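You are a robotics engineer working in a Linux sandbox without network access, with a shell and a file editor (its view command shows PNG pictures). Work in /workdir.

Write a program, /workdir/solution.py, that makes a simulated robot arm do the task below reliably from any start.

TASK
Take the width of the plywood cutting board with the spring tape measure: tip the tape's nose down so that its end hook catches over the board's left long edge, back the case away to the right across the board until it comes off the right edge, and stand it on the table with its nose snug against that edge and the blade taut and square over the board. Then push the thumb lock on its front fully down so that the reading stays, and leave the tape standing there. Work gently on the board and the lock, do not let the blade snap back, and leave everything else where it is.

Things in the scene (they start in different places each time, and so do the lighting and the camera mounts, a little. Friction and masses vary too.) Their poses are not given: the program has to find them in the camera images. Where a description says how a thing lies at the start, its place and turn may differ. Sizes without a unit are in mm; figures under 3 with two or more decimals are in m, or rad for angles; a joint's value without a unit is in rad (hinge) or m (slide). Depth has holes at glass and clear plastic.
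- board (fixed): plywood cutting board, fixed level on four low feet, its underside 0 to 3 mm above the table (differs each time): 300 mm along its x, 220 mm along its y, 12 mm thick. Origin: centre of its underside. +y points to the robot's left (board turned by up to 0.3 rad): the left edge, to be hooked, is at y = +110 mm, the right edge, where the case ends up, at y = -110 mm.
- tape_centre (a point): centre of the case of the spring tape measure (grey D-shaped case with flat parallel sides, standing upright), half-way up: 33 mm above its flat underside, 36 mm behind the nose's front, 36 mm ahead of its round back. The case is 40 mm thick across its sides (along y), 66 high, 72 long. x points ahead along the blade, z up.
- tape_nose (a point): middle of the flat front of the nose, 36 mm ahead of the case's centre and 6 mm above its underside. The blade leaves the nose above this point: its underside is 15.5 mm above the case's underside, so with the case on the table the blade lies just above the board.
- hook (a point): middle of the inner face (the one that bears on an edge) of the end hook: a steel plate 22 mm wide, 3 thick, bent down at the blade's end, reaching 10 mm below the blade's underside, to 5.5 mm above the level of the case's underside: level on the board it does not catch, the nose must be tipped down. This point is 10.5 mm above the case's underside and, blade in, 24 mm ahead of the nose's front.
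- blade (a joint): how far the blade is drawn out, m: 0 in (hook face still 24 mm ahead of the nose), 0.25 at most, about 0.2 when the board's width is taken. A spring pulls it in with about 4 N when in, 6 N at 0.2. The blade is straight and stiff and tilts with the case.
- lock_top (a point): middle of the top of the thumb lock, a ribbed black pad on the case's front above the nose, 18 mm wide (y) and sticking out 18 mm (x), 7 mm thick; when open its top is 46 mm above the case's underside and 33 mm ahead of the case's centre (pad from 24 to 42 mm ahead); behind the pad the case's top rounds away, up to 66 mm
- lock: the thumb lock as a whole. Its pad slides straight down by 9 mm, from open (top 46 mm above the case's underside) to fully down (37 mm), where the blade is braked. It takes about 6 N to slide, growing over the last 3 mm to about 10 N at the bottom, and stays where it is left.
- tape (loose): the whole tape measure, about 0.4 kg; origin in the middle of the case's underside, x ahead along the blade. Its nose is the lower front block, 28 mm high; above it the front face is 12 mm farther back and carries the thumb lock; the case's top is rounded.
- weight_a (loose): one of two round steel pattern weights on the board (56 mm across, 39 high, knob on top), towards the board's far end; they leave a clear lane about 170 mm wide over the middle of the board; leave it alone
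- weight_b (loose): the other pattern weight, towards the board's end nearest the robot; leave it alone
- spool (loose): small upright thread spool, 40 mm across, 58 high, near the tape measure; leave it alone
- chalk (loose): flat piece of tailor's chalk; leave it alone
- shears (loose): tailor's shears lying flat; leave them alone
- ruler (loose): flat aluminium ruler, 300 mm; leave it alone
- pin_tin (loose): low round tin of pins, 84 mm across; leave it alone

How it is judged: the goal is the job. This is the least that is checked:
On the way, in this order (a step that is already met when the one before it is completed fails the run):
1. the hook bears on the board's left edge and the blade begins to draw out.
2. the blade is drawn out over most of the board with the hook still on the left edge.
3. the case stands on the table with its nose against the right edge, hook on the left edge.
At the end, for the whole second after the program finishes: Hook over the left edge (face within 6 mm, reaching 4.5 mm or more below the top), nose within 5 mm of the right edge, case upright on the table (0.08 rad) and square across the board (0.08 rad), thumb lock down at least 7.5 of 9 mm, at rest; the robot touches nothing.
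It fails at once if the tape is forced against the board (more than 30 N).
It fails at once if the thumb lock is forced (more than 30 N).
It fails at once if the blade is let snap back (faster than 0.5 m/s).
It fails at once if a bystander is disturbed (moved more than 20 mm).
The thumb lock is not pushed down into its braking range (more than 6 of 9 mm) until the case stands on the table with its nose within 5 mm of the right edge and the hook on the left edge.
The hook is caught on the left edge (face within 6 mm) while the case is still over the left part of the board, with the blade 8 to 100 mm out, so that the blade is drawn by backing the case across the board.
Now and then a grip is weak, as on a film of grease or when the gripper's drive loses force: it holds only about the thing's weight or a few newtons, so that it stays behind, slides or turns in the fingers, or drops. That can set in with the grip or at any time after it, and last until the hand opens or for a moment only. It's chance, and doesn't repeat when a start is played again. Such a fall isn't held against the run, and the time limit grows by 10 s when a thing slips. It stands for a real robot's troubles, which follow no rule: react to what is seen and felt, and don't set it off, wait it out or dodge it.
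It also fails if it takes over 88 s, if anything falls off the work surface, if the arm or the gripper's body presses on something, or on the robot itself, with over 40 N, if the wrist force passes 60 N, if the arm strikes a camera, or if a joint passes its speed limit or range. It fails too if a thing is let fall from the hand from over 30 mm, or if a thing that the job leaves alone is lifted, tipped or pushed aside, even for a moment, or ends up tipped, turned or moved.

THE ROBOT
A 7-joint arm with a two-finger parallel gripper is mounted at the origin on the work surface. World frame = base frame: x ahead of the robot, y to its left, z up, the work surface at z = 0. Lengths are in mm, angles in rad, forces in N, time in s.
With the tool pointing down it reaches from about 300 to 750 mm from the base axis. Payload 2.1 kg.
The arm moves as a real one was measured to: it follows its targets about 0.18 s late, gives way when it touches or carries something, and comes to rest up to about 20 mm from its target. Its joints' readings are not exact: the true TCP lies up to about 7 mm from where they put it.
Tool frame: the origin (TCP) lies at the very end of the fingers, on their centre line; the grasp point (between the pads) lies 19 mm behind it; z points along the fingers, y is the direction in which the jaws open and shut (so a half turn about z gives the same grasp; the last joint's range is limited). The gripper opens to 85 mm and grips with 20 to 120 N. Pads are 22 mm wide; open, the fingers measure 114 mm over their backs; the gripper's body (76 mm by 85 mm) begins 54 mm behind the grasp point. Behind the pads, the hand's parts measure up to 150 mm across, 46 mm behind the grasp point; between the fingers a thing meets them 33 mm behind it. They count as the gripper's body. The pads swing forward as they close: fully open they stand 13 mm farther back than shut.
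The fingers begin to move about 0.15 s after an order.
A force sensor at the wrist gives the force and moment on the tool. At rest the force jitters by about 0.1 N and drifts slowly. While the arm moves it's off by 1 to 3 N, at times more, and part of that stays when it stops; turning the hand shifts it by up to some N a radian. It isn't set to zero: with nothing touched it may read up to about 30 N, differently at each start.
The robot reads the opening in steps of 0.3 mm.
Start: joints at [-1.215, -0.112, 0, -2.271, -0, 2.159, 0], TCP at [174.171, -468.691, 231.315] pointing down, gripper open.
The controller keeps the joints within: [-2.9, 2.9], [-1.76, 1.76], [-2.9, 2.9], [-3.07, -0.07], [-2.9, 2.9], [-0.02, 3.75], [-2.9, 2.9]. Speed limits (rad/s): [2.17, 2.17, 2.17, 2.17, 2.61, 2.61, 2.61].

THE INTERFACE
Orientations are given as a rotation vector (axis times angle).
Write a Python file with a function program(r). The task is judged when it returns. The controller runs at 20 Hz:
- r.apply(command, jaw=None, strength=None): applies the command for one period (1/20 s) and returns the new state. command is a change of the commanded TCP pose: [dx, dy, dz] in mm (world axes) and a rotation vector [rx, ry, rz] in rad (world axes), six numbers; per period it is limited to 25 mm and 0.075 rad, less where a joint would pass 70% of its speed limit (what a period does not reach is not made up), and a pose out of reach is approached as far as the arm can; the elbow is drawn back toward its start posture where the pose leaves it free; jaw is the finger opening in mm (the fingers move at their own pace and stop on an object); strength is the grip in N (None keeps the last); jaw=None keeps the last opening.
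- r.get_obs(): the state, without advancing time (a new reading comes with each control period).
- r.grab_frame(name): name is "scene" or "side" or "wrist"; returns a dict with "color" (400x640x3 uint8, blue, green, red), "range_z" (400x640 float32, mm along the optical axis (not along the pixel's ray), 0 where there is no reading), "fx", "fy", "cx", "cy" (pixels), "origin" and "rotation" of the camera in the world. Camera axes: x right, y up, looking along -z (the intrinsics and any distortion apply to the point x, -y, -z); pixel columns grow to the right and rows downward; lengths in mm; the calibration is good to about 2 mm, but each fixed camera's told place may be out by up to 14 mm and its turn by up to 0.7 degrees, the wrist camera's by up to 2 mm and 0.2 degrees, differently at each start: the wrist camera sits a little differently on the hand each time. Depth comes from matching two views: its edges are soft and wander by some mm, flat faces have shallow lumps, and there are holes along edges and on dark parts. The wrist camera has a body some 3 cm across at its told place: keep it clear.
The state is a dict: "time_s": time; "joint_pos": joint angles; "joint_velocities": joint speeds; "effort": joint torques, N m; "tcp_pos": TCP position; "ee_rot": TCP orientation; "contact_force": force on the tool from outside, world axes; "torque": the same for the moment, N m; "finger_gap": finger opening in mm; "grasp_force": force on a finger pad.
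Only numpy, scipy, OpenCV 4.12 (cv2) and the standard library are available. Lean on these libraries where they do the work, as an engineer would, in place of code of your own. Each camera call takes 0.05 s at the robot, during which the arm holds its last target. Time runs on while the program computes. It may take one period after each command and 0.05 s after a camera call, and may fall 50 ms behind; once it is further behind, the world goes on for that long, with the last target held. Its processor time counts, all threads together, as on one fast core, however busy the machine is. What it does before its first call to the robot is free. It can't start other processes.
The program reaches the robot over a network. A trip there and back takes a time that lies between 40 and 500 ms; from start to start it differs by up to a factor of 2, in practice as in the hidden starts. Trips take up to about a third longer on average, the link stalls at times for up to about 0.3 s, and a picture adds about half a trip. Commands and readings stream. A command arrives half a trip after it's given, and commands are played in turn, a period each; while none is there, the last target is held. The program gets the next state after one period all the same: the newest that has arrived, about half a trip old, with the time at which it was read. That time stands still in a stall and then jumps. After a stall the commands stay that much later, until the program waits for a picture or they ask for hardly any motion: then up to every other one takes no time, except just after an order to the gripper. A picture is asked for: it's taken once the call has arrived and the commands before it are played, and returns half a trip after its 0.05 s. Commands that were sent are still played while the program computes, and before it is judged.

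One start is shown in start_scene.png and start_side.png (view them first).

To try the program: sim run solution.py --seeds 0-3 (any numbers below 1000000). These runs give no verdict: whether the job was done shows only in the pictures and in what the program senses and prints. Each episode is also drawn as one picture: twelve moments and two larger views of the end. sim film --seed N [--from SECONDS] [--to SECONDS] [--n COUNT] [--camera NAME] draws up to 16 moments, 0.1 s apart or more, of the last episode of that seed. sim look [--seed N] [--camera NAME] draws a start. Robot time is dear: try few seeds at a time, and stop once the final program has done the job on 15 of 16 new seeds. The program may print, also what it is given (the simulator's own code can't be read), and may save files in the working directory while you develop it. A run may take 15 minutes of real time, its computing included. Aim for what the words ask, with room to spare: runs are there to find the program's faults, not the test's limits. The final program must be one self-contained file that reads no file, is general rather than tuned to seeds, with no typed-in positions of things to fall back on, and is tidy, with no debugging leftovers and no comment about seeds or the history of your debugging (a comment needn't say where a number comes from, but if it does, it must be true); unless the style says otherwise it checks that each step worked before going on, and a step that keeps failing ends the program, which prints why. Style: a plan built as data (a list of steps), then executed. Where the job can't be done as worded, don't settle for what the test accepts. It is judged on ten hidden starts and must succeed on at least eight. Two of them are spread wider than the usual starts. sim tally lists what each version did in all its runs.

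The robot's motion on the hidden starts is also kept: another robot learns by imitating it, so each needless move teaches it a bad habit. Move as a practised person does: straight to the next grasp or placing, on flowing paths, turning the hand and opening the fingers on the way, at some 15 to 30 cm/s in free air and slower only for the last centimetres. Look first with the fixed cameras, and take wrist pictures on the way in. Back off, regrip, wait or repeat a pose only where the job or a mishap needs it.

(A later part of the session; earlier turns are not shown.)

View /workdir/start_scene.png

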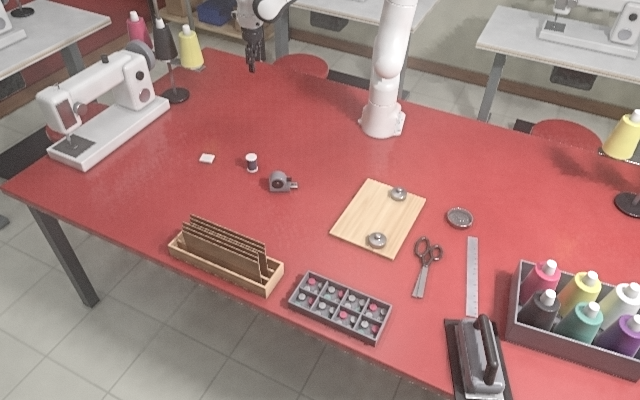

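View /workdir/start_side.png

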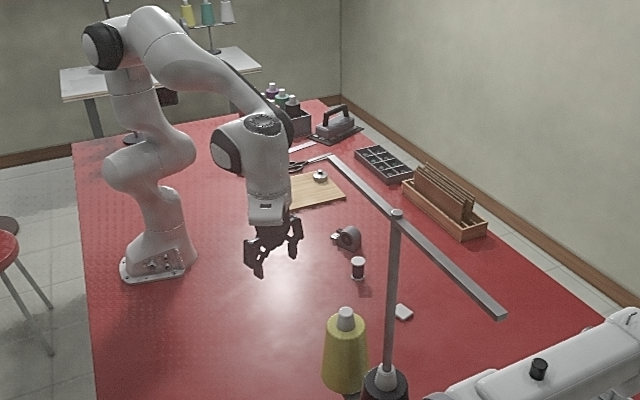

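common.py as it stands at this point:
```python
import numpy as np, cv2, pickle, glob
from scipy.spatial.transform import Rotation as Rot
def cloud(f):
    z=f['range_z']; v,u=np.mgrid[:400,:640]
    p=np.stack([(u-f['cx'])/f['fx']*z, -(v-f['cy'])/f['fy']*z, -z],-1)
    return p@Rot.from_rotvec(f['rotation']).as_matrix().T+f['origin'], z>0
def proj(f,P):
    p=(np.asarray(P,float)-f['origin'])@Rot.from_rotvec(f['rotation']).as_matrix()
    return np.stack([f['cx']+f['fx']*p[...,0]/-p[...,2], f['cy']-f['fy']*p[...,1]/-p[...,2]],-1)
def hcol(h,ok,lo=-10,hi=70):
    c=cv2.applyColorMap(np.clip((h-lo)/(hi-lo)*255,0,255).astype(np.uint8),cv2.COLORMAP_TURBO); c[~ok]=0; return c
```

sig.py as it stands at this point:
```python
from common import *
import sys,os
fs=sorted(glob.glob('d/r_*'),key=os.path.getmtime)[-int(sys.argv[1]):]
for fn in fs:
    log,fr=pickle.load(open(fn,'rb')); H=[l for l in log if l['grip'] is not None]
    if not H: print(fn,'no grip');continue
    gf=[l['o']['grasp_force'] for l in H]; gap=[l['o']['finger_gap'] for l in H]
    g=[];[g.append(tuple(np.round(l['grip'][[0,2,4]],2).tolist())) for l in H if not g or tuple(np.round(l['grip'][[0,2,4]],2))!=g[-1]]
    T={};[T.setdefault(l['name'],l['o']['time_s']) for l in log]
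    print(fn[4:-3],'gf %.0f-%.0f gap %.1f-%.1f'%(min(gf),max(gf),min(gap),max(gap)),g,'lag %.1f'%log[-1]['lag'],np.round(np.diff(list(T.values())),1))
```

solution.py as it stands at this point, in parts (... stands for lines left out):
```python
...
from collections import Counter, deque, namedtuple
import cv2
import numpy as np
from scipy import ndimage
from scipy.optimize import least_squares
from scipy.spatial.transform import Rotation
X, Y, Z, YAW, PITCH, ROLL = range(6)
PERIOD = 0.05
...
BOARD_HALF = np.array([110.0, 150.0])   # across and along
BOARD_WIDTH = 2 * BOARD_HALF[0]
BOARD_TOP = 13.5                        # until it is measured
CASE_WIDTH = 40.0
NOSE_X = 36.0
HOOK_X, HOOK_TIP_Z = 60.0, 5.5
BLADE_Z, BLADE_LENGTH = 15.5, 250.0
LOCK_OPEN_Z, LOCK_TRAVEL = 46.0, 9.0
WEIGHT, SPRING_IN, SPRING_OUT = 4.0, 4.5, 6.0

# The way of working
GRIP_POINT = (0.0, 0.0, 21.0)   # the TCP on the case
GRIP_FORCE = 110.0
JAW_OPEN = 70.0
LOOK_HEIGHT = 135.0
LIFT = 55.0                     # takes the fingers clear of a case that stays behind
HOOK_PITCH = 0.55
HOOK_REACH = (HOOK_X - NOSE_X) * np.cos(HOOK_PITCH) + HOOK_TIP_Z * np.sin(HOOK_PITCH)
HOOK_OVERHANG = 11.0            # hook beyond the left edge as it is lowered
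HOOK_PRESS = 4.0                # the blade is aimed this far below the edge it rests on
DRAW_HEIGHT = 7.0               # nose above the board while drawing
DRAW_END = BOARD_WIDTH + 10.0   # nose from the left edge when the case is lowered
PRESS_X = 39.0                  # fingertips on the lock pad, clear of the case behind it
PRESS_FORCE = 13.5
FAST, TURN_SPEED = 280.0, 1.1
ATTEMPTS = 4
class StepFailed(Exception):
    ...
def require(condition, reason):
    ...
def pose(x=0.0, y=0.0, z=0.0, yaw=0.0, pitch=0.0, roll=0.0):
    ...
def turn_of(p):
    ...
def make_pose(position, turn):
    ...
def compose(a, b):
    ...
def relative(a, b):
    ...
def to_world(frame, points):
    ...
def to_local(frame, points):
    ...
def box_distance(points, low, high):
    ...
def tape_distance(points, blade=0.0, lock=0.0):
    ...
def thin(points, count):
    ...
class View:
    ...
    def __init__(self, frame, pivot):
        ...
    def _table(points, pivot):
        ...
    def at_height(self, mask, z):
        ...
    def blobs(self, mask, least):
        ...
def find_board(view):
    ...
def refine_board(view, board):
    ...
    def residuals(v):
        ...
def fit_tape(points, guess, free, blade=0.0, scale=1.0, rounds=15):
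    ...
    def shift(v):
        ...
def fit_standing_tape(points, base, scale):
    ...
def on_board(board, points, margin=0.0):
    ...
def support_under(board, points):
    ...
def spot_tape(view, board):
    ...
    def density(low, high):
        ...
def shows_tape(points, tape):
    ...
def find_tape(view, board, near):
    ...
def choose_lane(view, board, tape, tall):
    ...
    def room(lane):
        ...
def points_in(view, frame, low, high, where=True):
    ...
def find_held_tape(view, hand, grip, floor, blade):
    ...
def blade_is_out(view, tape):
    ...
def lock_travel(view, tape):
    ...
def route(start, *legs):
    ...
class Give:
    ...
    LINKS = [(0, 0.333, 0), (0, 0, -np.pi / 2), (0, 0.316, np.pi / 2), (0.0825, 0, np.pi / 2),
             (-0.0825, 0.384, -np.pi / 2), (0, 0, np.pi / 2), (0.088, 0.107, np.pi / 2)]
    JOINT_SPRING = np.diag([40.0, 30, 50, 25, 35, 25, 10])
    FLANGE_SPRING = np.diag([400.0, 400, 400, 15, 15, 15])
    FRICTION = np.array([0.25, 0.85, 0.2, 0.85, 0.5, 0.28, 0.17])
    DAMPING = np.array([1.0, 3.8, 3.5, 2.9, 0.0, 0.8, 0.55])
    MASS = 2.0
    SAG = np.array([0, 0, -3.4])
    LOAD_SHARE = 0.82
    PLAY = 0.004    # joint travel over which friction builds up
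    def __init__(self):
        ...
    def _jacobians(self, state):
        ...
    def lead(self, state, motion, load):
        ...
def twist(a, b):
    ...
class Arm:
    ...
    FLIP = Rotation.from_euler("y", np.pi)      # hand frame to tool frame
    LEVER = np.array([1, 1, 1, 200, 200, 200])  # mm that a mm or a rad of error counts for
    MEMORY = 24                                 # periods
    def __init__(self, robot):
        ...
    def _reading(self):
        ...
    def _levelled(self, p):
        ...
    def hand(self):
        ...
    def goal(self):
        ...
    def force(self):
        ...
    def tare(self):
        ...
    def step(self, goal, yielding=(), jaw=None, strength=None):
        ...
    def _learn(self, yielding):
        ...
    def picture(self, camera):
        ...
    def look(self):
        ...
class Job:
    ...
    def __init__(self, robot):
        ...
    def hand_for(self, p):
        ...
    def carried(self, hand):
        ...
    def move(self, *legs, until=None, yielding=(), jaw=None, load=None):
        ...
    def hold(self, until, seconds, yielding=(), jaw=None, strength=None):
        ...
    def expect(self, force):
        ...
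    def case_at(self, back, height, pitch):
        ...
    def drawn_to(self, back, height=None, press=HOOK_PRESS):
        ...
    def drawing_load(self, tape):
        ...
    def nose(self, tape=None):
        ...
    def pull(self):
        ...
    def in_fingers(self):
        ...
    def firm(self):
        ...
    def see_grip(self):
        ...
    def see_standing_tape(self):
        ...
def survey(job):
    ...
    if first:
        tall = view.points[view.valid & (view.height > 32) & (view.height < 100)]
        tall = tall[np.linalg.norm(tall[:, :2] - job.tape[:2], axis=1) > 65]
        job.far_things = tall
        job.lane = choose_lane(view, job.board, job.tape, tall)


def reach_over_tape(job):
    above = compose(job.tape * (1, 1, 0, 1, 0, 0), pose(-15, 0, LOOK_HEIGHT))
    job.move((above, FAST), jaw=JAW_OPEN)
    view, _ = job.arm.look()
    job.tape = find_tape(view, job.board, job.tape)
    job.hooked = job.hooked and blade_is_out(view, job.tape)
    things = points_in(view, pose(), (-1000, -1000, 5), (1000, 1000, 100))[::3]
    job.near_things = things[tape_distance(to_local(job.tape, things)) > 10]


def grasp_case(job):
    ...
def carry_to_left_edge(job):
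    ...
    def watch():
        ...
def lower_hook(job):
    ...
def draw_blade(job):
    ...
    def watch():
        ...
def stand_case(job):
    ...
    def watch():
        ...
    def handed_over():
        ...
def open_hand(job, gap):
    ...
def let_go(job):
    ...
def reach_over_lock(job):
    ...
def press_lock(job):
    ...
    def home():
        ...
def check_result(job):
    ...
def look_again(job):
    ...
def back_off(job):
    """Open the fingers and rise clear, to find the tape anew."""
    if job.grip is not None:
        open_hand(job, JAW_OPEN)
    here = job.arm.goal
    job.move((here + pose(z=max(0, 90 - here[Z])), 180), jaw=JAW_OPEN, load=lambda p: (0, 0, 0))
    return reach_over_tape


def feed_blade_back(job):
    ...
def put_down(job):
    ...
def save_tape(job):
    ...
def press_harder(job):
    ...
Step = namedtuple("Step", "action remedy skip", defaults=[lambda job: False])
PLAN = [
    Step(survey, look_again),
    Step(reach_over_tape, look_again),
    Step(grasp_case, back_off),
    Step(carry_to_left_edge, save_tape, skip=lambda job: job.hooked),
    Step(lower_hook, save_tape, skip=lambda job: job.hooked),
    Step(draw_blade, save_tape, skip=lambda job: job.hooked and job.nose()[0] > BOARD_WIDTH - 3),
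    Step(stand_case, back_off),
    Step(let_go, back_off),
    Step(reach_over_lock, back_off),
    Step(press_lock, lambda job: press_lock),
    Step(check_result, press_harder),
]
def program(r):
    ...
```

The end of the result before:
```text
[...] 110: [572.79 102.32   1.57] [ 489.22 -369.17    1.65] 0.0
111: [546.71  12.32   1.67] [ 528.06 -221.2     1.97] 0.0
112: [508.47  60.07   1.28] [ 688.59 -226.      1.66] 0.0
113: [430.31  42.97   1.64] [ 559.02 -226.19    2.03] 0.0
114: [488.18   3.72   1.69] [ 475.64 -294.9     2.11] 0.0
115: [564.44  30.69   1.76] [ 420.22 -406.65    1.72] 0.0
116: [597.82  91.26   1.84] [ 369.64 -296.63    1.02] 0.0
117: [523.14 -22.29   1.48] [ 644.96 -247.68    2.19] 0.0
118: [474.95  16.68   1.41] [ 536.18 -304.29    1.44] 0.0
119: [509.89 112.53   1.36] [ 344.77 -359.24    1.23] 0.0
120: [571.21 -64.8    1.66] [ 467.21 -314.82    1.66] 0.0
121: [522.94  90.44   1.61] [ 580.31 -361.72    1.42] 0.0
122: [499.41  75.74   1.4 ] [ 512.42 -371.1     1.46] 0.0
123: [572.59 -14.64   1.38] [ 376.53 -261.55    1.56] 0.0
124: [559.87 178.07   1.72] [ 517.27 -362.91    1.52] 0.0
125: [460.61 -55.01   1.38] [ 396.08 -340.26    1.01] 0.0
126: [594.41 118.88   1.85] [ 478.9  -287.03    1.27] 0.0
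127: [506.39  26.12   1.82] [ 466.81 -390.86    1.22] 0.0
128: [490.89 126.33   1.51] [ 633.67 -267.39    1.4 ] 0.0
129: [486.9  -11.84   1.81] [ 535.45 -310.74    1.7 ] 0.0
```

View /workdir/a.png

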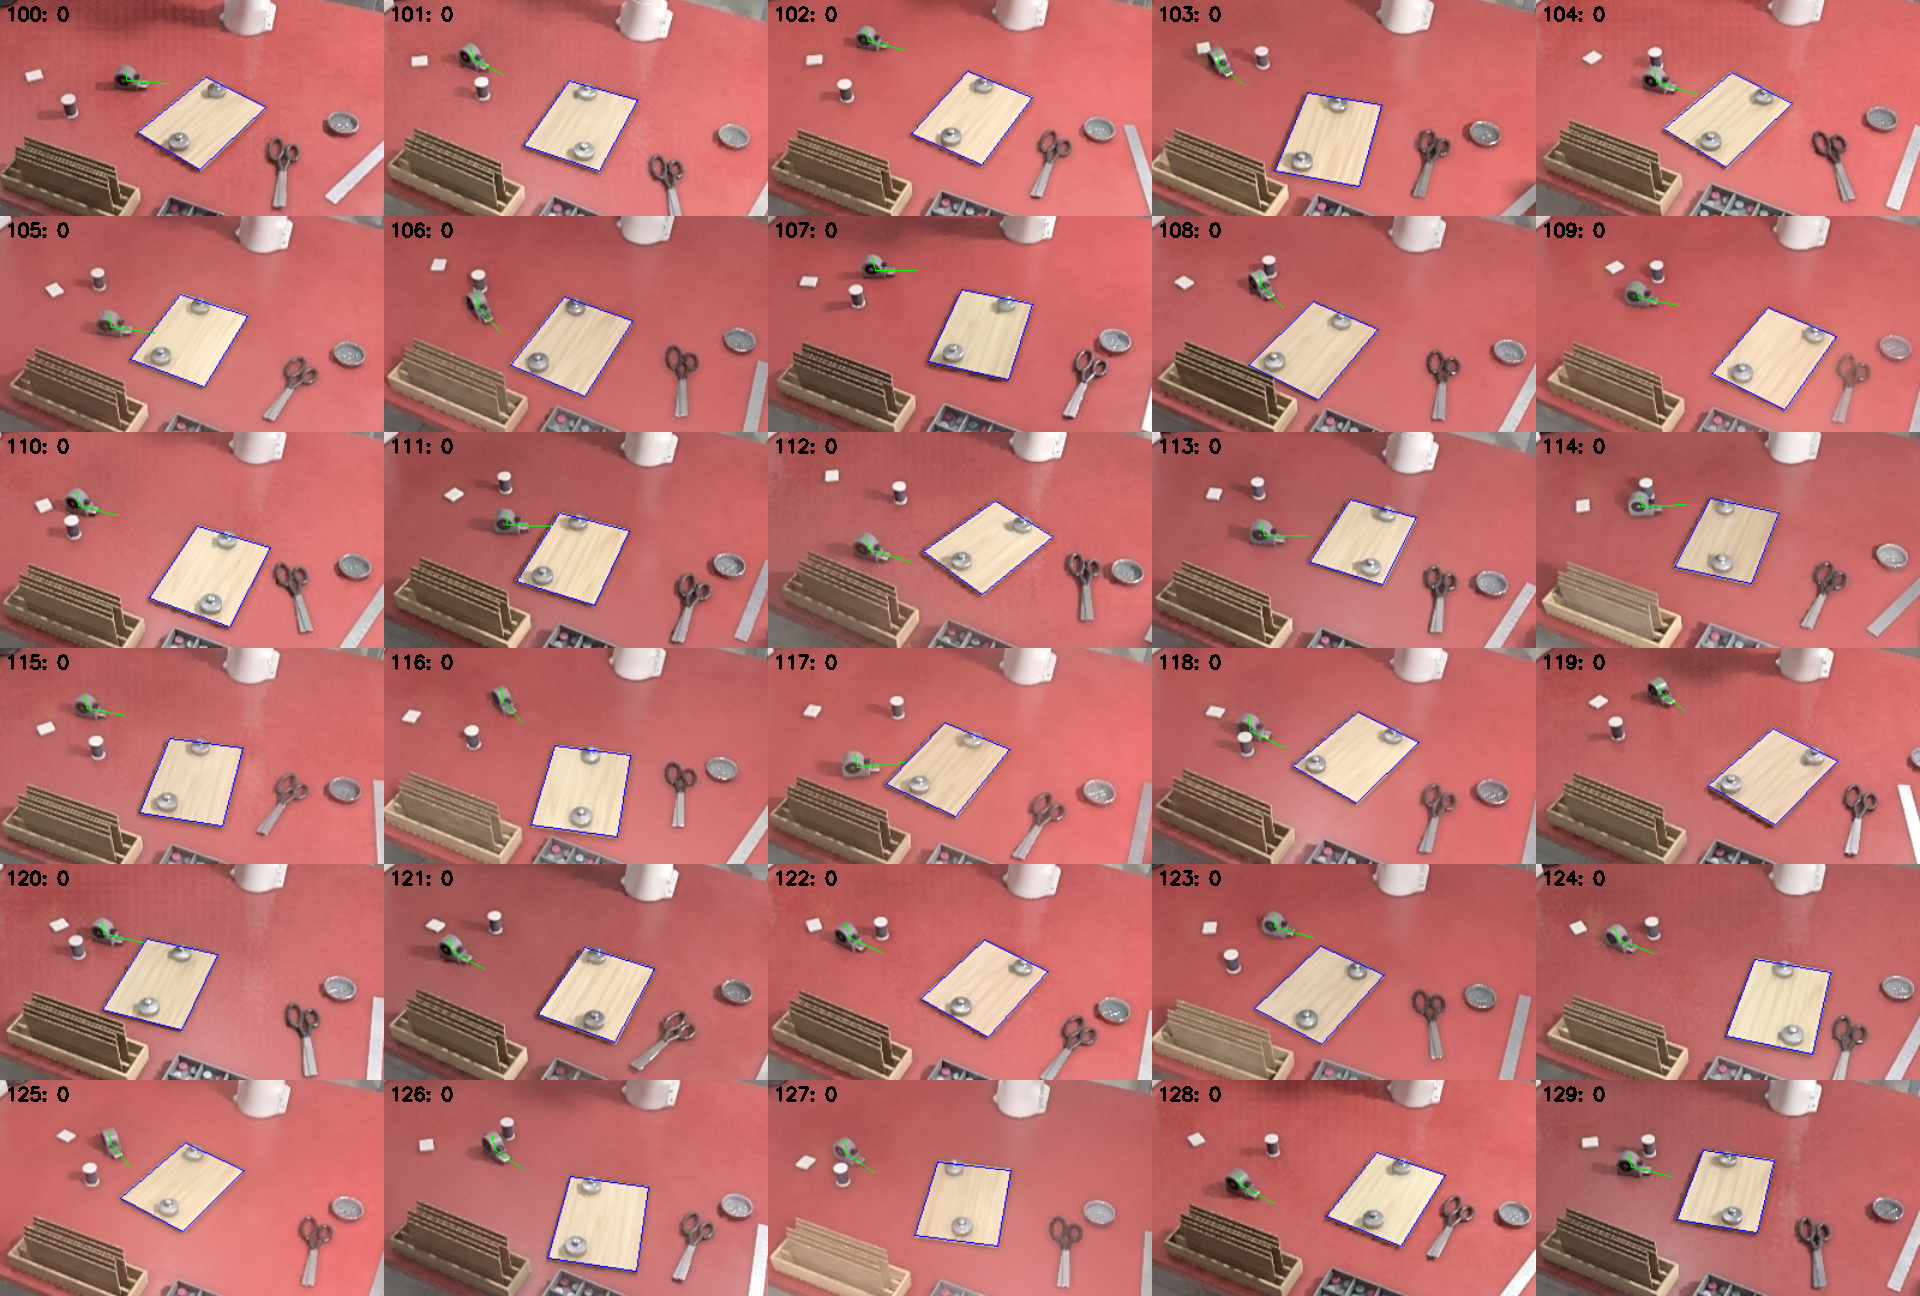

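```bash
cd /workdir; cat > v12.py <<'E'
from common import *
import solution as S, os,sys
np.set_printoptions(precision=1,suppress=True,linewidth=200)
for fn in sorted(glob.glob('d/r_*'),key=os.path.getmtime)[-int(sys.argv[1]):]:
    log,fr=pickle.load(open(fn,'rb')); f=[f for f in fr if f['name']=='reach_over_tape'][0]; v=S.View(f,f['obs']['tcp_pos']); t=S.find_tape(v,log[0]['board'],f['obs']['tcp_pos'])
    L=S.to_local(t,v.points[v.valid&v.smooth&(v.height>45)&(v.height<62)]); L=L[S.tape_distance(L)>12]; L=L[(abs(L[:,0])<30)]
    out=[]
    for l in log:
        if l['grip'] is not None: break
        if l['name'].startswith('grasp'):
            o=l['o']; h=S.relative(t,S.make_pose(o['tcp_pos']-[0,0,l['tz']],Rot.from_rotvec(l['tilt'])*Rot.from_rotvec(o['ee_rot'])*S.Arm.FLIP))
            if h[2]<66: out.append(h)
    out=np.array(out); print(fn,'lat max %.1f  yaw max %.2f'%(abs(out[:,1]).max(),abs(out[:,3]).max()),'side room',abs(L[:,1]).min(initial=999).round())
E
python3 v12.py 16; sed -i 's/^JAW_OPEN = 70.0/JAW_OPEN = 63.0/' solution.py; cat solution.py tail.py > dev.py; sim run dev.py --seeds 104,108,114,126,118,112,117,113 | grep -v -e drawn -e printed; python3 v12.py 8; python3 sig.py 8; sim tally | tail -3
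```

```text
d/r_1556_501.pk lat max 2.5  yaw max 0.01 side room 999.0
d/r_1543_483.pk lat max 3.7  yaw max 0.01 side room 111.0
d/r_1537_502.pk lat max 4.3  yaw max 0.00 side room 164.0
d/r_1554_514.pk lat max 4.4  yaw max 0.03 side room 999.0
d/r_1552_523.pk lat max 3.5  yaw max 0.01 side room 999.0
d/r_1547_495.pk lat max 4.2  yaw max 0.01 side room 999.0
d/r_1541_503.pk lat max 4.6  yaw max 0.01 side room 178.0
d/r_1529_491.pk lat max 1.6  yaw max 0.01 side room 999.0
d/r_1540_514.pk lat max 1.3  yaw max 0.01 side room 999.0
d/r_1575_506.pk lat max 3.6  yaw max 0.00 side room 999.0
d/r_1554_498.pk lat max 3.9  yaw max 0.01 side room 160.0
d/r_1557_509.pk lat max 2.9  yaw max 0.03 side room 71.0
d/r_1540_513.pk lat max 2.8  yaw max 0.01 side room 132.0
d/r_1530_520.pk lat max 2.0  yaw max 0.01 side room 999.0
d/r_1542_514.pk lat max 1.7  yaw max 0.03 side room 999.0
d/r_1536_478.pk lat max 2.3  yaw max 0.01 side room 999.0
seed 104: ran (23.58 s, 0.17 s of it while the program computed)
  peaks (forces smoothed over 0.04 s; joint_speed as a share of its limit): {'wrist_N': 16.29, 'joint_speed': 0.64}
    4.4 s, carry_to_left_edge: the grip gave way
    done: nose 0.2 mm from the right edge, -0.017 rad off square, lock 9.0 mm down
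    key 1565_527
seed 108: ran (17.92 s, 0.23 s of it while the program computed)
  peaks (forces smoothed over 0.04 s; joint_speed as a share of its limit): {'wrist_N': 15.51, 'joint_speed': 0.51}
    done: nose 0.1 mm from the right edge, -0.004 rad off square, lock 9.1 mm down
    key 1548_524
seed 114: ran (18.01 s, 0.16 s of it while the program computed)
  peaks (forces smoothed over 0.04 s; joint_speed as a share of its limit): {'wrist_N': 15.59, 'joint_speed': 0.56}
    done: nose 0.1 mm from the right edge, -0.024 rad off square, lock 8.8 mm down
    key 1555_524
seed 126: ran (24.02 s, 0.28 s of it while the program computed)
  peaks (forces smoothed over 0.04 s; joint_speed as a share of its limit): {'wrist_N': 16.89, 'joint_speed': 0.41}
    4.1 s, carry_to_left_edge: the grip gave way
    done: nose -0.0 mm from the right edge, -0.007 rad off square, lock 8.9 mm down
    key 1544_507
seed 118: ran (19.84 s, 0.23 s of it while the program computed)
  peaks (forces smoothed over 0.04 s; joint_speed as a share of its limit): {'wrist_N': 16.39, 'joint_speed': 0.51}
    done: nose 0.2 mm from the right edge, -0.017 rad off square, lock 9.0 mm down
    key 1534_523
seed 112: ran (19.48 s, 0.14 s of it while the program computed)
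  peaks (forces smoothed over 0.04 s; joint_speed as a share of its limit): {'wrist_N': 16.79, 'joint_speed': 0.58}
    done: nose 0.7 mm from the right edge, -0.010 rad off square, lock 8.8 mm down
    key 1563_505
seed 117: ran (19.36 s, 0.23 s of it while the program computed)
  peaks (forces smoothed over 0.04 s; joint_speed as a share of its limit): {'wrist_N': 15.57, 'joint_speed': 0.65}
    done: nose 0.8 mm from the right edge, -0.005 rad off square, lock 9.1 mm down
    key 1548_494
seed 113: ran (18.44 s, 0.19 s of it while the program computed)
  peaks (forces smoothed over 0.04 s; joint_speed as a share of its limit): {'wrist_N': 15.38, 'joint_speed': 0.57}
    done: nose 0.3 mm from the right edge, -0.008 rad off square, lock 9.0 mm down
    key 1558_524
8 run
d/r_1548_524.pk lat max 3.3  yaw max 0.03 side room 67.0
d/r_1555_524.pk lat max 1.9  yaw max 0.01 side room 57.0
d/r_1565_527.pk lat max 2.2  yaw max 0.03 side room 88.0
d/r_1544_507.pk lat max 2.0  yaw max 0.01 side room 63.0
d/r_1534_523.pk lat max 2.9  yaw max 0.03 side room 50.0
d/r_1563_505.pk lat max 3.9  yaw max 0.00 side room 132.0
d/r_1548_494.pk lat max 3.6  yaw max 0.01 side room 165.0
d/r_1558_524.pk lat max 2.6  yaw max 0.01 side room 252.0
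1548_524 gf 111-112 gap 38.9-38.9 [(0.95, -22.85, -0.01), (2.37, -23.46, -0.02), (3.02, -23.39, -0.03)] lag 4.9 [1.7 1.7 2.6 0.8 3.2 1.7 0.2 0.9]
1555_524 gf 111-112 gap 38.9-38.9 [(-0.77, -21.17, -0.0), (-0.01, -21.62, -0.01), (0.98, -21.59, -0.03)] lag 5.2 [1.8 1.7 2.6 0.8 3.1 1.8 0.3 0.9]
1565_527 gf 25-114 gap 38.9-39.7 [(0.71, -22.01, -0.01), (1.6, -32.19, -0.01), (-1.27, -19.17, 0.01), (-0.18, -19.64, -0.0), (0.69, -19.58, -0.03)] lag 6.6 [2.  1.7 0.2 6.7 0.8 3.2 1.8 0.4 1. ]
1544_507 gf 14-112 gap 38.9-39.7 [(1.01, -21.22, -0.01), (3.95, -32.51, -0.05), (-1.27, -19.88, 0.01), (0.25, -20.59, -0.0), (1.05, -20.62, -0.02)] lag 8.3 [1.8 1.7 0.2 7.6 0.8 3.3 1.8 0.3 0.9]
1534_523 gf 111-112 gap 38.9-38.9 [(-0.04, -22.34, 0.0), (1.4, -22.08, -0.0), (2.29, -22.04, -0.02)] lag 6.3 [2.  2.1 2.8 1.  3.4 1.8 0.3 0.9]
1563_505 gf 111-114 gap 38.9-38.9 [(1.54, -21.98, -0.01), (2.76, -21.62, -0.02), (3.64, -21.51, -0.04)] lag 7.0 [2.5 1.7 2.8 0.9 3.1 1.8 0.3 0.9]
1548_494 gf 111-114 gap 38.9-38.9 [(-0.2, -21.6, -0.01), (-0.27, -21.99, -0.01), (0.91, -22.09, -0.04)] lag 6.6 [2.4 2.2 2.6 0.9 3.1 1.8 0.6 1. ]
1558_524 gf 111-112 gap 38.9-38.9 [(0.93, -25.67, -0.01), (1.61, -26.47, -0.02), (2.79, -26.4, -0.04)] lag 5.0 [2.4 1.6 2.4 0.9 3.1 1.7 0.2 1.1]
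version 8, grab.py: 30 runs, on seeds 100-129; peak wrist force 0 N, highest fall 0 mm, largest shift of a thing to be left alone 0 mm
version 9, dev.py: 8 runs, on seeds 104,108,112-114,117-118,126; peak wrist force 17 N, highest fall 0 mm, largest shift of a thing to be left alone 0 mm
The program as it stands hasn't run.
```

```bash
cd /workdir; python3 show.py 1565_527 1 3.8 5.8; python3 show.py 1544_507 1 3.6 5.0; python3 show.py 1544_507 4 5 11
```

View /workdir/a.png

```text
t name | case back,lat,h(nose over board),pitch,yaw hookz | offset(along lat z yaw pitch roll) | F(along lat z) Tpitch | gap gf lag
 3.81 grasp_cas  375.2  -31.8    7.9  0.002  0.314   22.7 |    1.9   -1.6    1.1     -9      0      4 |    0.2    0.2    0.7  -0.13 |   63.0    0.0    5.5
 3.86 grasp_cas  375.4  -31.8    7.8  0.003  0.317   22.2 |    1.9   -1.6    1.1     -9      0      4 |    0.2    0.0    0.9  -0.15 |   63.0    0.0    5.5
 3.90 grasp_cas  375.7  -31.7    7.7  0.004  0.320   21.9 |    1.9   -1.6    1.1     -9      0      4 |    0.1    0.1    1.0  -0.12 |   63.0    0.0    5.5
 3.95 grasp_cas  376.0  -31.6    7.6  0.005  0.322   21.4 |    1.9   -1.6    1.1     -9      0      4 |    0.2    0.2    0.4  -0.12 |   58.4    0.0    5.5
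 4.01 grasp_cas  376.4  -31.5    7.5  0.006  0.324   20.9 |    1.9   -1.6    1.1     -9      0      4 |    0.2    0.2    0.5  -0.14 |   49.8    0.0    5.5
 4.06 grasp_cas  376.7  -31.7    7.6  0.007  0.326   20.4 |    1.9   -1.6    1.1     -9      0      4 |   -0.1   -2.7    1.1  -0.06 |   42.3    0.3    5.5
 4.12 grasp_cas  376.9  -32.7    8.5  0.010  0.327   20.4 |    1.9   -1.6    1.1     -9      0      4 |    0.1   -0.4   -1.6  -0.19 |   38.9  110.7    5.5
 4.16 carry_to_  342.5  -20.5  -14.0  0.000  0.328    1.4 |    1.8   -1.5    1.2     -9      1      4 |    1.8    4.2   13.1  -0.95 |   38.9  113.9    5.5
 4.21 carry_to_  342.7  -20.6  -14.0  0.002  0.329    1.0 |    1.7   -1.4    1.3     -9      3      5 |    0.9    1.2    4.2  -0.70 |   38.9  111.8    5.5
 4.26 carry_to_  342.7  -20.6  -14.0  0.002  0.330    0.7 |    1.6   -1.3    1.3     -9      4      5 |    0.0   -0.5    0.2  -0.22 |   38.9  111.5    5.5
 4.29 carry_to_  342.8  -20.6  -14.1  0.003  0.331    0.4 |    1.5   -1.2    1.3     -9      5      6 |    0.5    1.1    4.9  -0.31 |   38.9  112.1    5.5
 4.36 carry_to_  342.8  -20.6  -14.1  0.004  0.332    0.2 |    1.4   -1.1    1.4     -9      6      6 |    0.1   -0.3   -1.9  -0.15 |   39.7   44.5    5.5
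 4.41 save_tape  342.8  -20.6  -14.0  0.002  0.333    0.7 |    1.4   -1.1    1.4     -9      6      6 |   -0.3   -0.0   -2.3  -0.06 |   39.7   35.8    5.5
 4.46 save_tape  342.6  -21.0  -13.3 -0.000  0.333    2.3 |    1.4   -1.1    1.4     -9      6      6 |   -0.3    0.4   -3.2  -0.12 |   39.7   34.6    5.5
 4.50 save_tape  342.3  -21.6  -11.7 -0.002  0.333    4.6 |    1.4   -1.1    1.4     -9      6      6 |   -0.6    0.4   -3.7  -0.13 |   39.7   34.3    5.5
 4.74 save_tape  341.9  -22.5   -5.9 -0.008  0.331   12.3 |    1.3   -1.2    1.2     -9      6      6 |    0.1    0.8   -0.8  -0.05 |   39.7   24.7    5.5
 4.80 save_tape  342.0  -23.0   -4.3 -0.007  0.331   13.7 |    1.2   -1.3    1.4     -9      6      6 |   -0.1    0.3   -1.1  -0.07 |   39.4   33.1    5.5
 4.85 save_tape  342.0  -23.1   -3.9 -0.007  0.331   14.0 |    1.0   -1.4    1.7     -9      6      5 |   -0.2    0.2   -1.8  -0.06 |   39.4   34.2    5.5
 4.90 save_tape  342.0  -23.1   -3.9 -0.007  0.331   14.0 |    0.9   -1.6    2.0     -9      7      5 |   -0.1    0.1   -0.2  -0.06 |   39.4   34.4    5.5
 4.94 save_tape  342.0  -23.1   -3.9 -0.007  0.331   14.0 |    0.8   -1.7    2.2     -9      7      4 |   -0.3    0.1   -0.1  -0.04 |   39.4   34.4    5.5
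 4.99 save_tape  342.0  -23.1   -3.9 -0.007  0.331   13.8 |    0.7   -1.8    2.5     -9      7      4 |   -0.3   -0.0   -0.5  -0.07 |   39.4   34.4    5.5
 5.05 save_tape  342.0  -23.1   -3.9 -0.006  0.331   13.4 |    0.7   -1.9    2.7     -9      7      4 |   -0.3   -0.4   -0.6  -0.07 |   39.4   34.3    5.5
 5.10 save_tape  342.0  -23.0   -4.0 -0.004  0.332   12.9 |    0.6   -2.0    2.8     -9      8      3 |   -0.4   -0.5   -0.1  -0.05 |   39.4   34.3    5.5
 5.14 save_tape  342.1  -23.0   -4.1 -0.003  0.333   12.3 |    0.5   -2.1    2.8     -9      8      3 |   -0.4   -0.6    1.1  -0.02 |   39.4   34.4    5.5
 5.20 save_tape  342.1  -22.9   -4.3 -0.000  0.334   11.3 |    0.4   -2.2    2.7     -9      8      3 |   -0.2   -0.3    2.7  -0.00 |   39.4   34.7    5.5
 5.25 save_tape  342.2  -23.0   -4.5  0.002  0.336   10.5 |    0.3   -2.3    2.7     -8      8      3 |   -0.2    0.5    3.2  -0.04 |   39.4   34.9    5.5
 5.30 save_tape  342.3  -22.9   -4.7  0.003  0.337    9.8 |    0.2   -2.4    2.7     -8      8      3 |   -0.3    0.9    3.4  -0.08 |   39.4   35.0    5.5
 5.34 save_tape  342.4  -22.9   -4.8  0.004  0.337    9.2 |    0.1   -2.6    3.0     -7      9      4 |   -0.3    1.0    3.6  -0.11 |   39.4   35.2    5.5
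 5.40 save_tape  377.3  -35.3   27.3  0.019  0.338   35.8 |    0.1   -2.6    3.0     -7      9      4 |   -0.1    0.5    3.7  -0.12 |   39.4   35.6    5.5
 5.45 save_tape  377.4  -35.3   26.9  0.020  0.338   35.0 |    0.1   -2.6    3.0     -7      9      4 |    0.2    0.5    3.8  -0.09 |   39.4   35.9    5.5
 5.50 save_tape  377.4  -35.3   26.6  0.021  0.339   34.3 |    0.1   -2.6    3.0     -7      9      4 |    0.2    0.2    3.9  -0.09 |   39.4   36.4    5.5
 5.55 save_tape  377.4  -35.3   26.2  0.021  0.339   33.6 |    0.1   -2.6    3.0     -7      9      4 |    0.1    0.1    3.7  -0.10 |   39.4   36.9    5.5
 5.60 save_tape  377.4  -35.3   25.7  0.022  0.339   33.0 |    0.1   -2.6    3.0     -7      9      4 |    0.2   -0.3    3.8  -0.13 |   39.4   37.5    5.5
 5.65 save_tape  377.3  -34.9   24.7  0.022  0.340   32.1 |    0.1   -2.6    3.0     -7      9      4 |   -0.2   -0.1    1.6  -0.14 |   44.2    0.0    5.5
 5.70 save_tape  377.1  -34.0   22.9  0.021  0.340   30.6 |   -0.1   -2.7    3.7     -6     10      4 |   -0.2    0.4    1.1  -0.16 |   51.5    0.0    5.5
 5.75 save_tape  377.0  -33.1   20.8  0.020  0.340   28.9 |   -0.3   -2.8    4.3     -5     11      4 |   -0.1    0.2    0.6  -0.13 |   58.7    0.0    5.5
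 5.80 save_tape  376.9  -32.4   18.9  0.019  0.340   27.2 |   -0.4   -2.7    4.7     -4     11      5 |    0.3    0.2    0.3  -0.14 |   62.7    0.0    5.5
t name | case back,lat,h(nose over board),pitch,yaw hookz | offset(along lat z yaw pitch roll) | F(along lat z) Tpitch | gap gf lag
 3.61 grasp_cas  485.8  226.2    7.0  0.003 -0.623   20.9 |    0.2   -1.8    1.6      8      2      9 |   -0.3   -0.1    0.4  -0.04 |   63.0    0.0    5.2
 3.67 grasp_cas  485.9  226.3    7.0  0.005 -0.623   20.3 |    0.2   -1.8    1.6      8      2      9 |   -0.2   -0.0    0.4  -0.07 |   63.0    0.0    5.2
 3.72 grasp_cas  486.0  226.3    6.9  0.005 -0.622   19.8 |    0.2   -1.8    1.6      8      2      9 |   -0.3   -0.4    0.2  -0.02 |   58.4    0.0    5.2
 3.75 grasp_cas  486.1  226.4    6.9  0.006 -0.622   19.5 |    0.2   -1.8    1.6      8      2      9 |   -0.4   -0.1    0.3  -0.03 |   53.6    0.0    5.2
 3.81 grasp_cas  486.2  226.5    6.9  0.007 -0.622   19.0 |    0.2   -1.8    1.6      8      2      9 |   -0.2    0.0    0.3  -0.04 |   44.8    0.0    5.2
 3.87 grasp_cas  486.9  225.8    7.7  0.008 -0.622   19.1 |    0.2   -1.8    1.6      8      2      9 |   -1.1   -0.9   -1.0   0.30 |   38.9  110.6    5.2
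 3.91 carry_to_  457.0  204.4  -13.5  0.001 -0.621    1.7 |    0.2   -1.6    1.6      8      3     10 |    0.3    0.4   -2.7  -0.16 |   38.9  110.6    5.2
 3.97 carry_to_  457.0  204.6  -13.8  0.001 -0.621    1.0 |    0.2   -1.5    1.6      9      4     10 |    0.8   -0.0    2.2  -0.44 |   38.9  111.7    5.2
 4.02 carry_to_  457.0  204.7  -13.9  0.002 -0.621    0.7 |    0.2   -1.4    1.6     10      5     10 |    1.3    0.6    5.1  -0.28 |   38.9  111.8    5.2
 4.06 carry_to_  457.0  204.7  -13.9  0.003 -0.620    0.4 |    0.2   -1.3    1.6     10      5     11 |    0.8    0.6    4.0  -0.26 |   38.9  111.8    5.2
 4.11 carry_to_  457.0  204.7  -14.0  0.003 -0.620    0.0 |    0.2   -1.1    1.6     11      6     11 |   -0.3   -0.5   -2.0  -0.08 |   39.7   33.5    5.2
 4.16 save_tape  457.1  204.7  -14.0  0.004 -0.620   -0.1 |    0.2   -1.1    1.6     11      6     11 |   -0.2    0.0   -1.9  -0.01 |   39.7   23.7    5.2
 4.21 save_tape  457.2  204.4  -13.4  0.003 -0.622    0.8 |    0.2   -1.1    1.6     11      6     11 |    0.4    0.5   -2.6  -0.19 |   39.7   22.4    5.2
 4.27 save_tape  457.9  203.4  -11.1  0.001 -0.626    3.9 |    0.2   -1.1    1.6     11      6     11 |    0.6   -0.1   -2.9  -0.17 |   39.7   22.1    5.2
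 4.50 save_tape  457.3  200.4   -4.3 -0.044 -0.641   31.4 |   -0.0   -1.2    1.5      9      7     11 |    0.5    0.0   -0.1  -0.23 |   39.7   13.7    5.2
 4.55 save_tape  457.7  200.1   -2.7 -0.044 -0.642   33.0 |   -0.3   -1.2    1.7      8      8     11 |    0.4    0.3   -0.7  -0.18 |   39.7   20.4    5.2
 4.60 save_tape  457.9  199.9   -2.0 -0.044 -0.642   33.6 |   -0.5   -1.3    2.1      7      8     10 |    0.3    0.5   -1.4  -0.17 |   39.7   21.9    5.2
 4.66 save_tape  457.8  199.9   -2.0 -0.044 -0.642   33.7 |   -0.8   -1.4    2.5      5      9     10 |   -0.3    0.7    0.0   0.01 |   39.7   22.2    5.2
 4.71 save_tape  457.8  199.9   -2.0 -0.043 -0.642   33.3 |   -1.0   -1.4    2.8      4      9      9 |   -0.6    0.4    0.2  -0.02 |   39.7   22.2    5.2
 4.75 save_tape  457.7  199.9   -2.1 -0.042 -0.641   32.5 |   -1.1   -1.5    3.2      3     10      9 |   -0.9    0.5   -0.3   0.11 |   39.7   22.2    5.2
 4.80 save_tape  457.6  200.1   -2.2 -0.037 -0.638   30.4 |   -1.3   -1.6    3.4      3     10      8 |   -1.2    0.3    0.0   0.11 |   39.7   22.1    5.2
 4.86 save_tape  457.6  200.4   -2.6 -0.028 -0.634   25.8 |   -1.5   -1.6    3.5      2     11      8 |   -1.3    0.1    0.9   0.16 |   39.7   22.2    5.2
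 4.91 save_tape  457.6  200.5   -3.1 -0.019 -0.631   21.1 |   -1.7   -1.6    3.5      2     11      8 |   -1.5   -0.1    1.2   0.15 |   39.7   22.3    5.2
 4.96 save_tape  457.4  200.3   -3.7 -0.012 -0.629   17.2 |   -1.9   -1.7    3.5      2     11      8 |   -1.3    0.4    2.0   0.12 |   39.7   22.5    5.2
t name | case back,lat,h(nose over board),pitch,yaw hookz | offset(along lat z yaw pitch roll) | F(along lat z) Tpitch | gap gf lag
 5.01 save_tape  456.9  200.1   -4.3 -0.007 -0.627   14.5 |   -2.1   -1.7    3.5      2     11      8 |   -0.8    0.2    2.1   0.08 |   39.7   22.8    5.2
 5.21 save_tape  486.6  221.6   25.0  0.048 -0.622   17.0 |   -2.3   -1.9    3.8      3     11      8 |   -0.6   -0.4    2.3  -0.05 |   39.7   25.0    5.2
 5.41 save_tape  485.2  222.5   21.6  0.049 -0.621   13.4 |   -2.4   -2.1    4.5      4     10      8 |   -0.2    0.2    1.0  -0.13 |   50.4    0.0    5.2
 5.60 save_tape  483.2  224.6   16.2  0.049 -0.620    8.2 |   -1.8   -2.1    4.9      6      9     10 |   -0.3   -0.1   -0.3  -0.11 |   63.0    0.0    5.2
 5.81 save_tape  485.3  223.6   25.3  0.053 -0.621   15.3 |   -1.3   -1.8    4.4      8      8     11 |   -0.1    0.6   -0.8  -0.12 |   63.0    0.0    5.2
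 6.01 save_tape  486.5  225.1   58.2  0.057 -0.631   46.1 |   -1.5   -1.8    4.4      9      9     11 |   -0.1   -0.5    0.2  -0.12 |   63.0    0.0    5.3
 6.03 reach_ove  486.5  225.1   61.0  0.057 -0.632   48.7 |   -1.6   -1.6    4.4      9      9     12 |   -0.2    0.0    0.2  -0.11 |   63.0    0.0    5.3
 6.40 reach_ove  485.3  225.2   77.1  0.057 -0.636   64.7 |   -1.7   -1.5    4.5      7     10     11 |   -0.1   -0.0    0.0  -0.16 |   63.0    0.0    5.3
 6.99 grasp_cas  497.2  227.5  121.3  0.004 -0.637  134.9 |   -1.2   -1.7    3.4      3     13     10 |   -0.3    0.3    1.2   0.01 |   63.0    0.0    5.3
 7.20 grasp_cas  496.8  227.3  120.9  0.001 -0.635  135.8 |   -1.2   -2.2    3.7     -1     15      9 |   -0.4    0.1    0.8  -0.01 |   63.0    0.0    5.3
 7.39 grasp_cas  494.7  227.4  102.3 -0.001 -0.632  118.2 |   -1.0   -2.4    3.5     -3     16     10 |   -0.9   -0.8   -0.2  -0.02 |   63.0    0.0    5.3
 7.59 grasp_cas  489.6  223.8   63.4 -0.004 -0.622   80.8 |   -1.2   -2.3    3.4     -4     15      9 |    0.7    0.8   -0.1  -0.07 |   63.0    0.0    5.2
 7.80 grasp_cas  486.8  222.2   30.0 -0.007 -0.618   49.1 |   -1.2   -2.2    3.2     -4     15      9 |   -0.9   -0.5    0.4  -0.04 |   63.0    0.0    5.2
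 7.99 grasp_cas  485.6  223.0   11.7 -0.009 -0.618   31.6 |   -0.7   -2.2    2.8     -4     12      9 |    0.1    0.1   -0.4  -0.04 |   63.0    0.0    5.2
 8.20 grasp_cas  485.2  223.9    5.8 -0.009 -0.618   25.5 |   -0.0   -2.0    2.1     -3     10     10 |    0.2   -0.3    0.1  -0.05 |   63.0    0.0    5.2
 8.40 grasp_cas  485.4  224.0    5.8 -0.007 -0.617   24.8 |   -0.0   -2.0    2.1     -3     10     10 |    0.2   -0.4    0.5  -0.03 |   59.5    0.0    5.2
 8.59 carry_to_  457.9  202.8  -13.0  0.000 -0.617    2.3 |    0.2   -1.9    2.0     -3     10     10 |   -0.1   -0.7   -2.6   0.15 |   38.9  110.6    5.2
 8.79 carry_to_  457.9  202.9  -13.3  0.001 -0.617    1.8 |    0.8   -1.7    1.7     -2      8     10 |    0.9   -0.2   -1.5  -0.22 |   38.9  111.7    5.2
 9.00 carry_to_  459.1  202.4   -4.3  0.003 -0.617    9.8 |    1.1   -1.7    1.5     -2      7     10 |    1.1   -0.9   -6.2  -0.03 |   38.9  111.4    5.2
 9.12 carry_to_  458.5  202.3   12.7  0.003 -0.616   26.6 |    1.2   -1.7    1.5     -1      6     10 |    0.1    0.9   -3.9   0.06 |   38.9  111.4    5.3
 9.40 carry_to_  438.9  182.6   44.0  0.008 -0.569   55.9 |    1.1   -1.7    1.5     -1      6     10 |    1.4   -1.9   -2.6  -0.19 |   38.9  111.4    5.3
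 9.60 carry_to_  423.2  174.6   41.3  0.018 -0.525   49.2 |    1.0   -1.7    1.8     -2      6     10 |   -1.9    1.2   -3.1   0.14 |   38.9  111.4    5.8
 9.79 carry_to_  387.6  147.3   40.2  0.037 -0.438   41.3 |    1.0   -1.5    1.9     -1      5     10 |   -0.2   -0.8   -4.5   0.02 |   38.9  111.3    6.8
 9.99 carry_to_  336.6  112.6   40.1  0.055 -0.330   37.0 |    1.1   -1.3    2.2     -1      5     10 |    1.2   -0.6   -3.3  -0.22 |   38.9  111.3    7.5
10.20 carry_to_  290.1   81.4   38.2  0.074 -0.220   32.2 |    1.5   -0.9    2.5     -1      5     10 |    1.3   -0.5   -3.3  -0.30 |   38.9  111.3    7.8
10.40 carry_to_  254.5   42.1   33.4  0.091 -0.115   25.9 |    1.9   -0.5    2.8     -1      5     10 |    0.1   -0.1   -3.1  -0.24 |   38.9  111.3    8.1
10.60 carry_to_  215.4    8.7   26.0  0.117 -0.029   16.2 |    1.9   -0.4    2.9     -1      5      8 |   -1.2   -2.3   -4.1  -0.21 |   38.9  111.2    8.3
10.69 carry_to_  193.8    3.0   23.9  0.150 -0.013   10.2 |    2.0   -0.3    2.6     -1      4      6 |   -0.2   -0.4   -4.0  -0.37 |   38.9  111.1    8.4
10.99 carry_to_  120.2   -1.6   21.1  0.302 -0.003   -0.1 |    2.0   -0.4    2.3     -1      4      5 |    1.5   -0.9   -3.5  -0.89 |   38.9  111.1    8.4
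```

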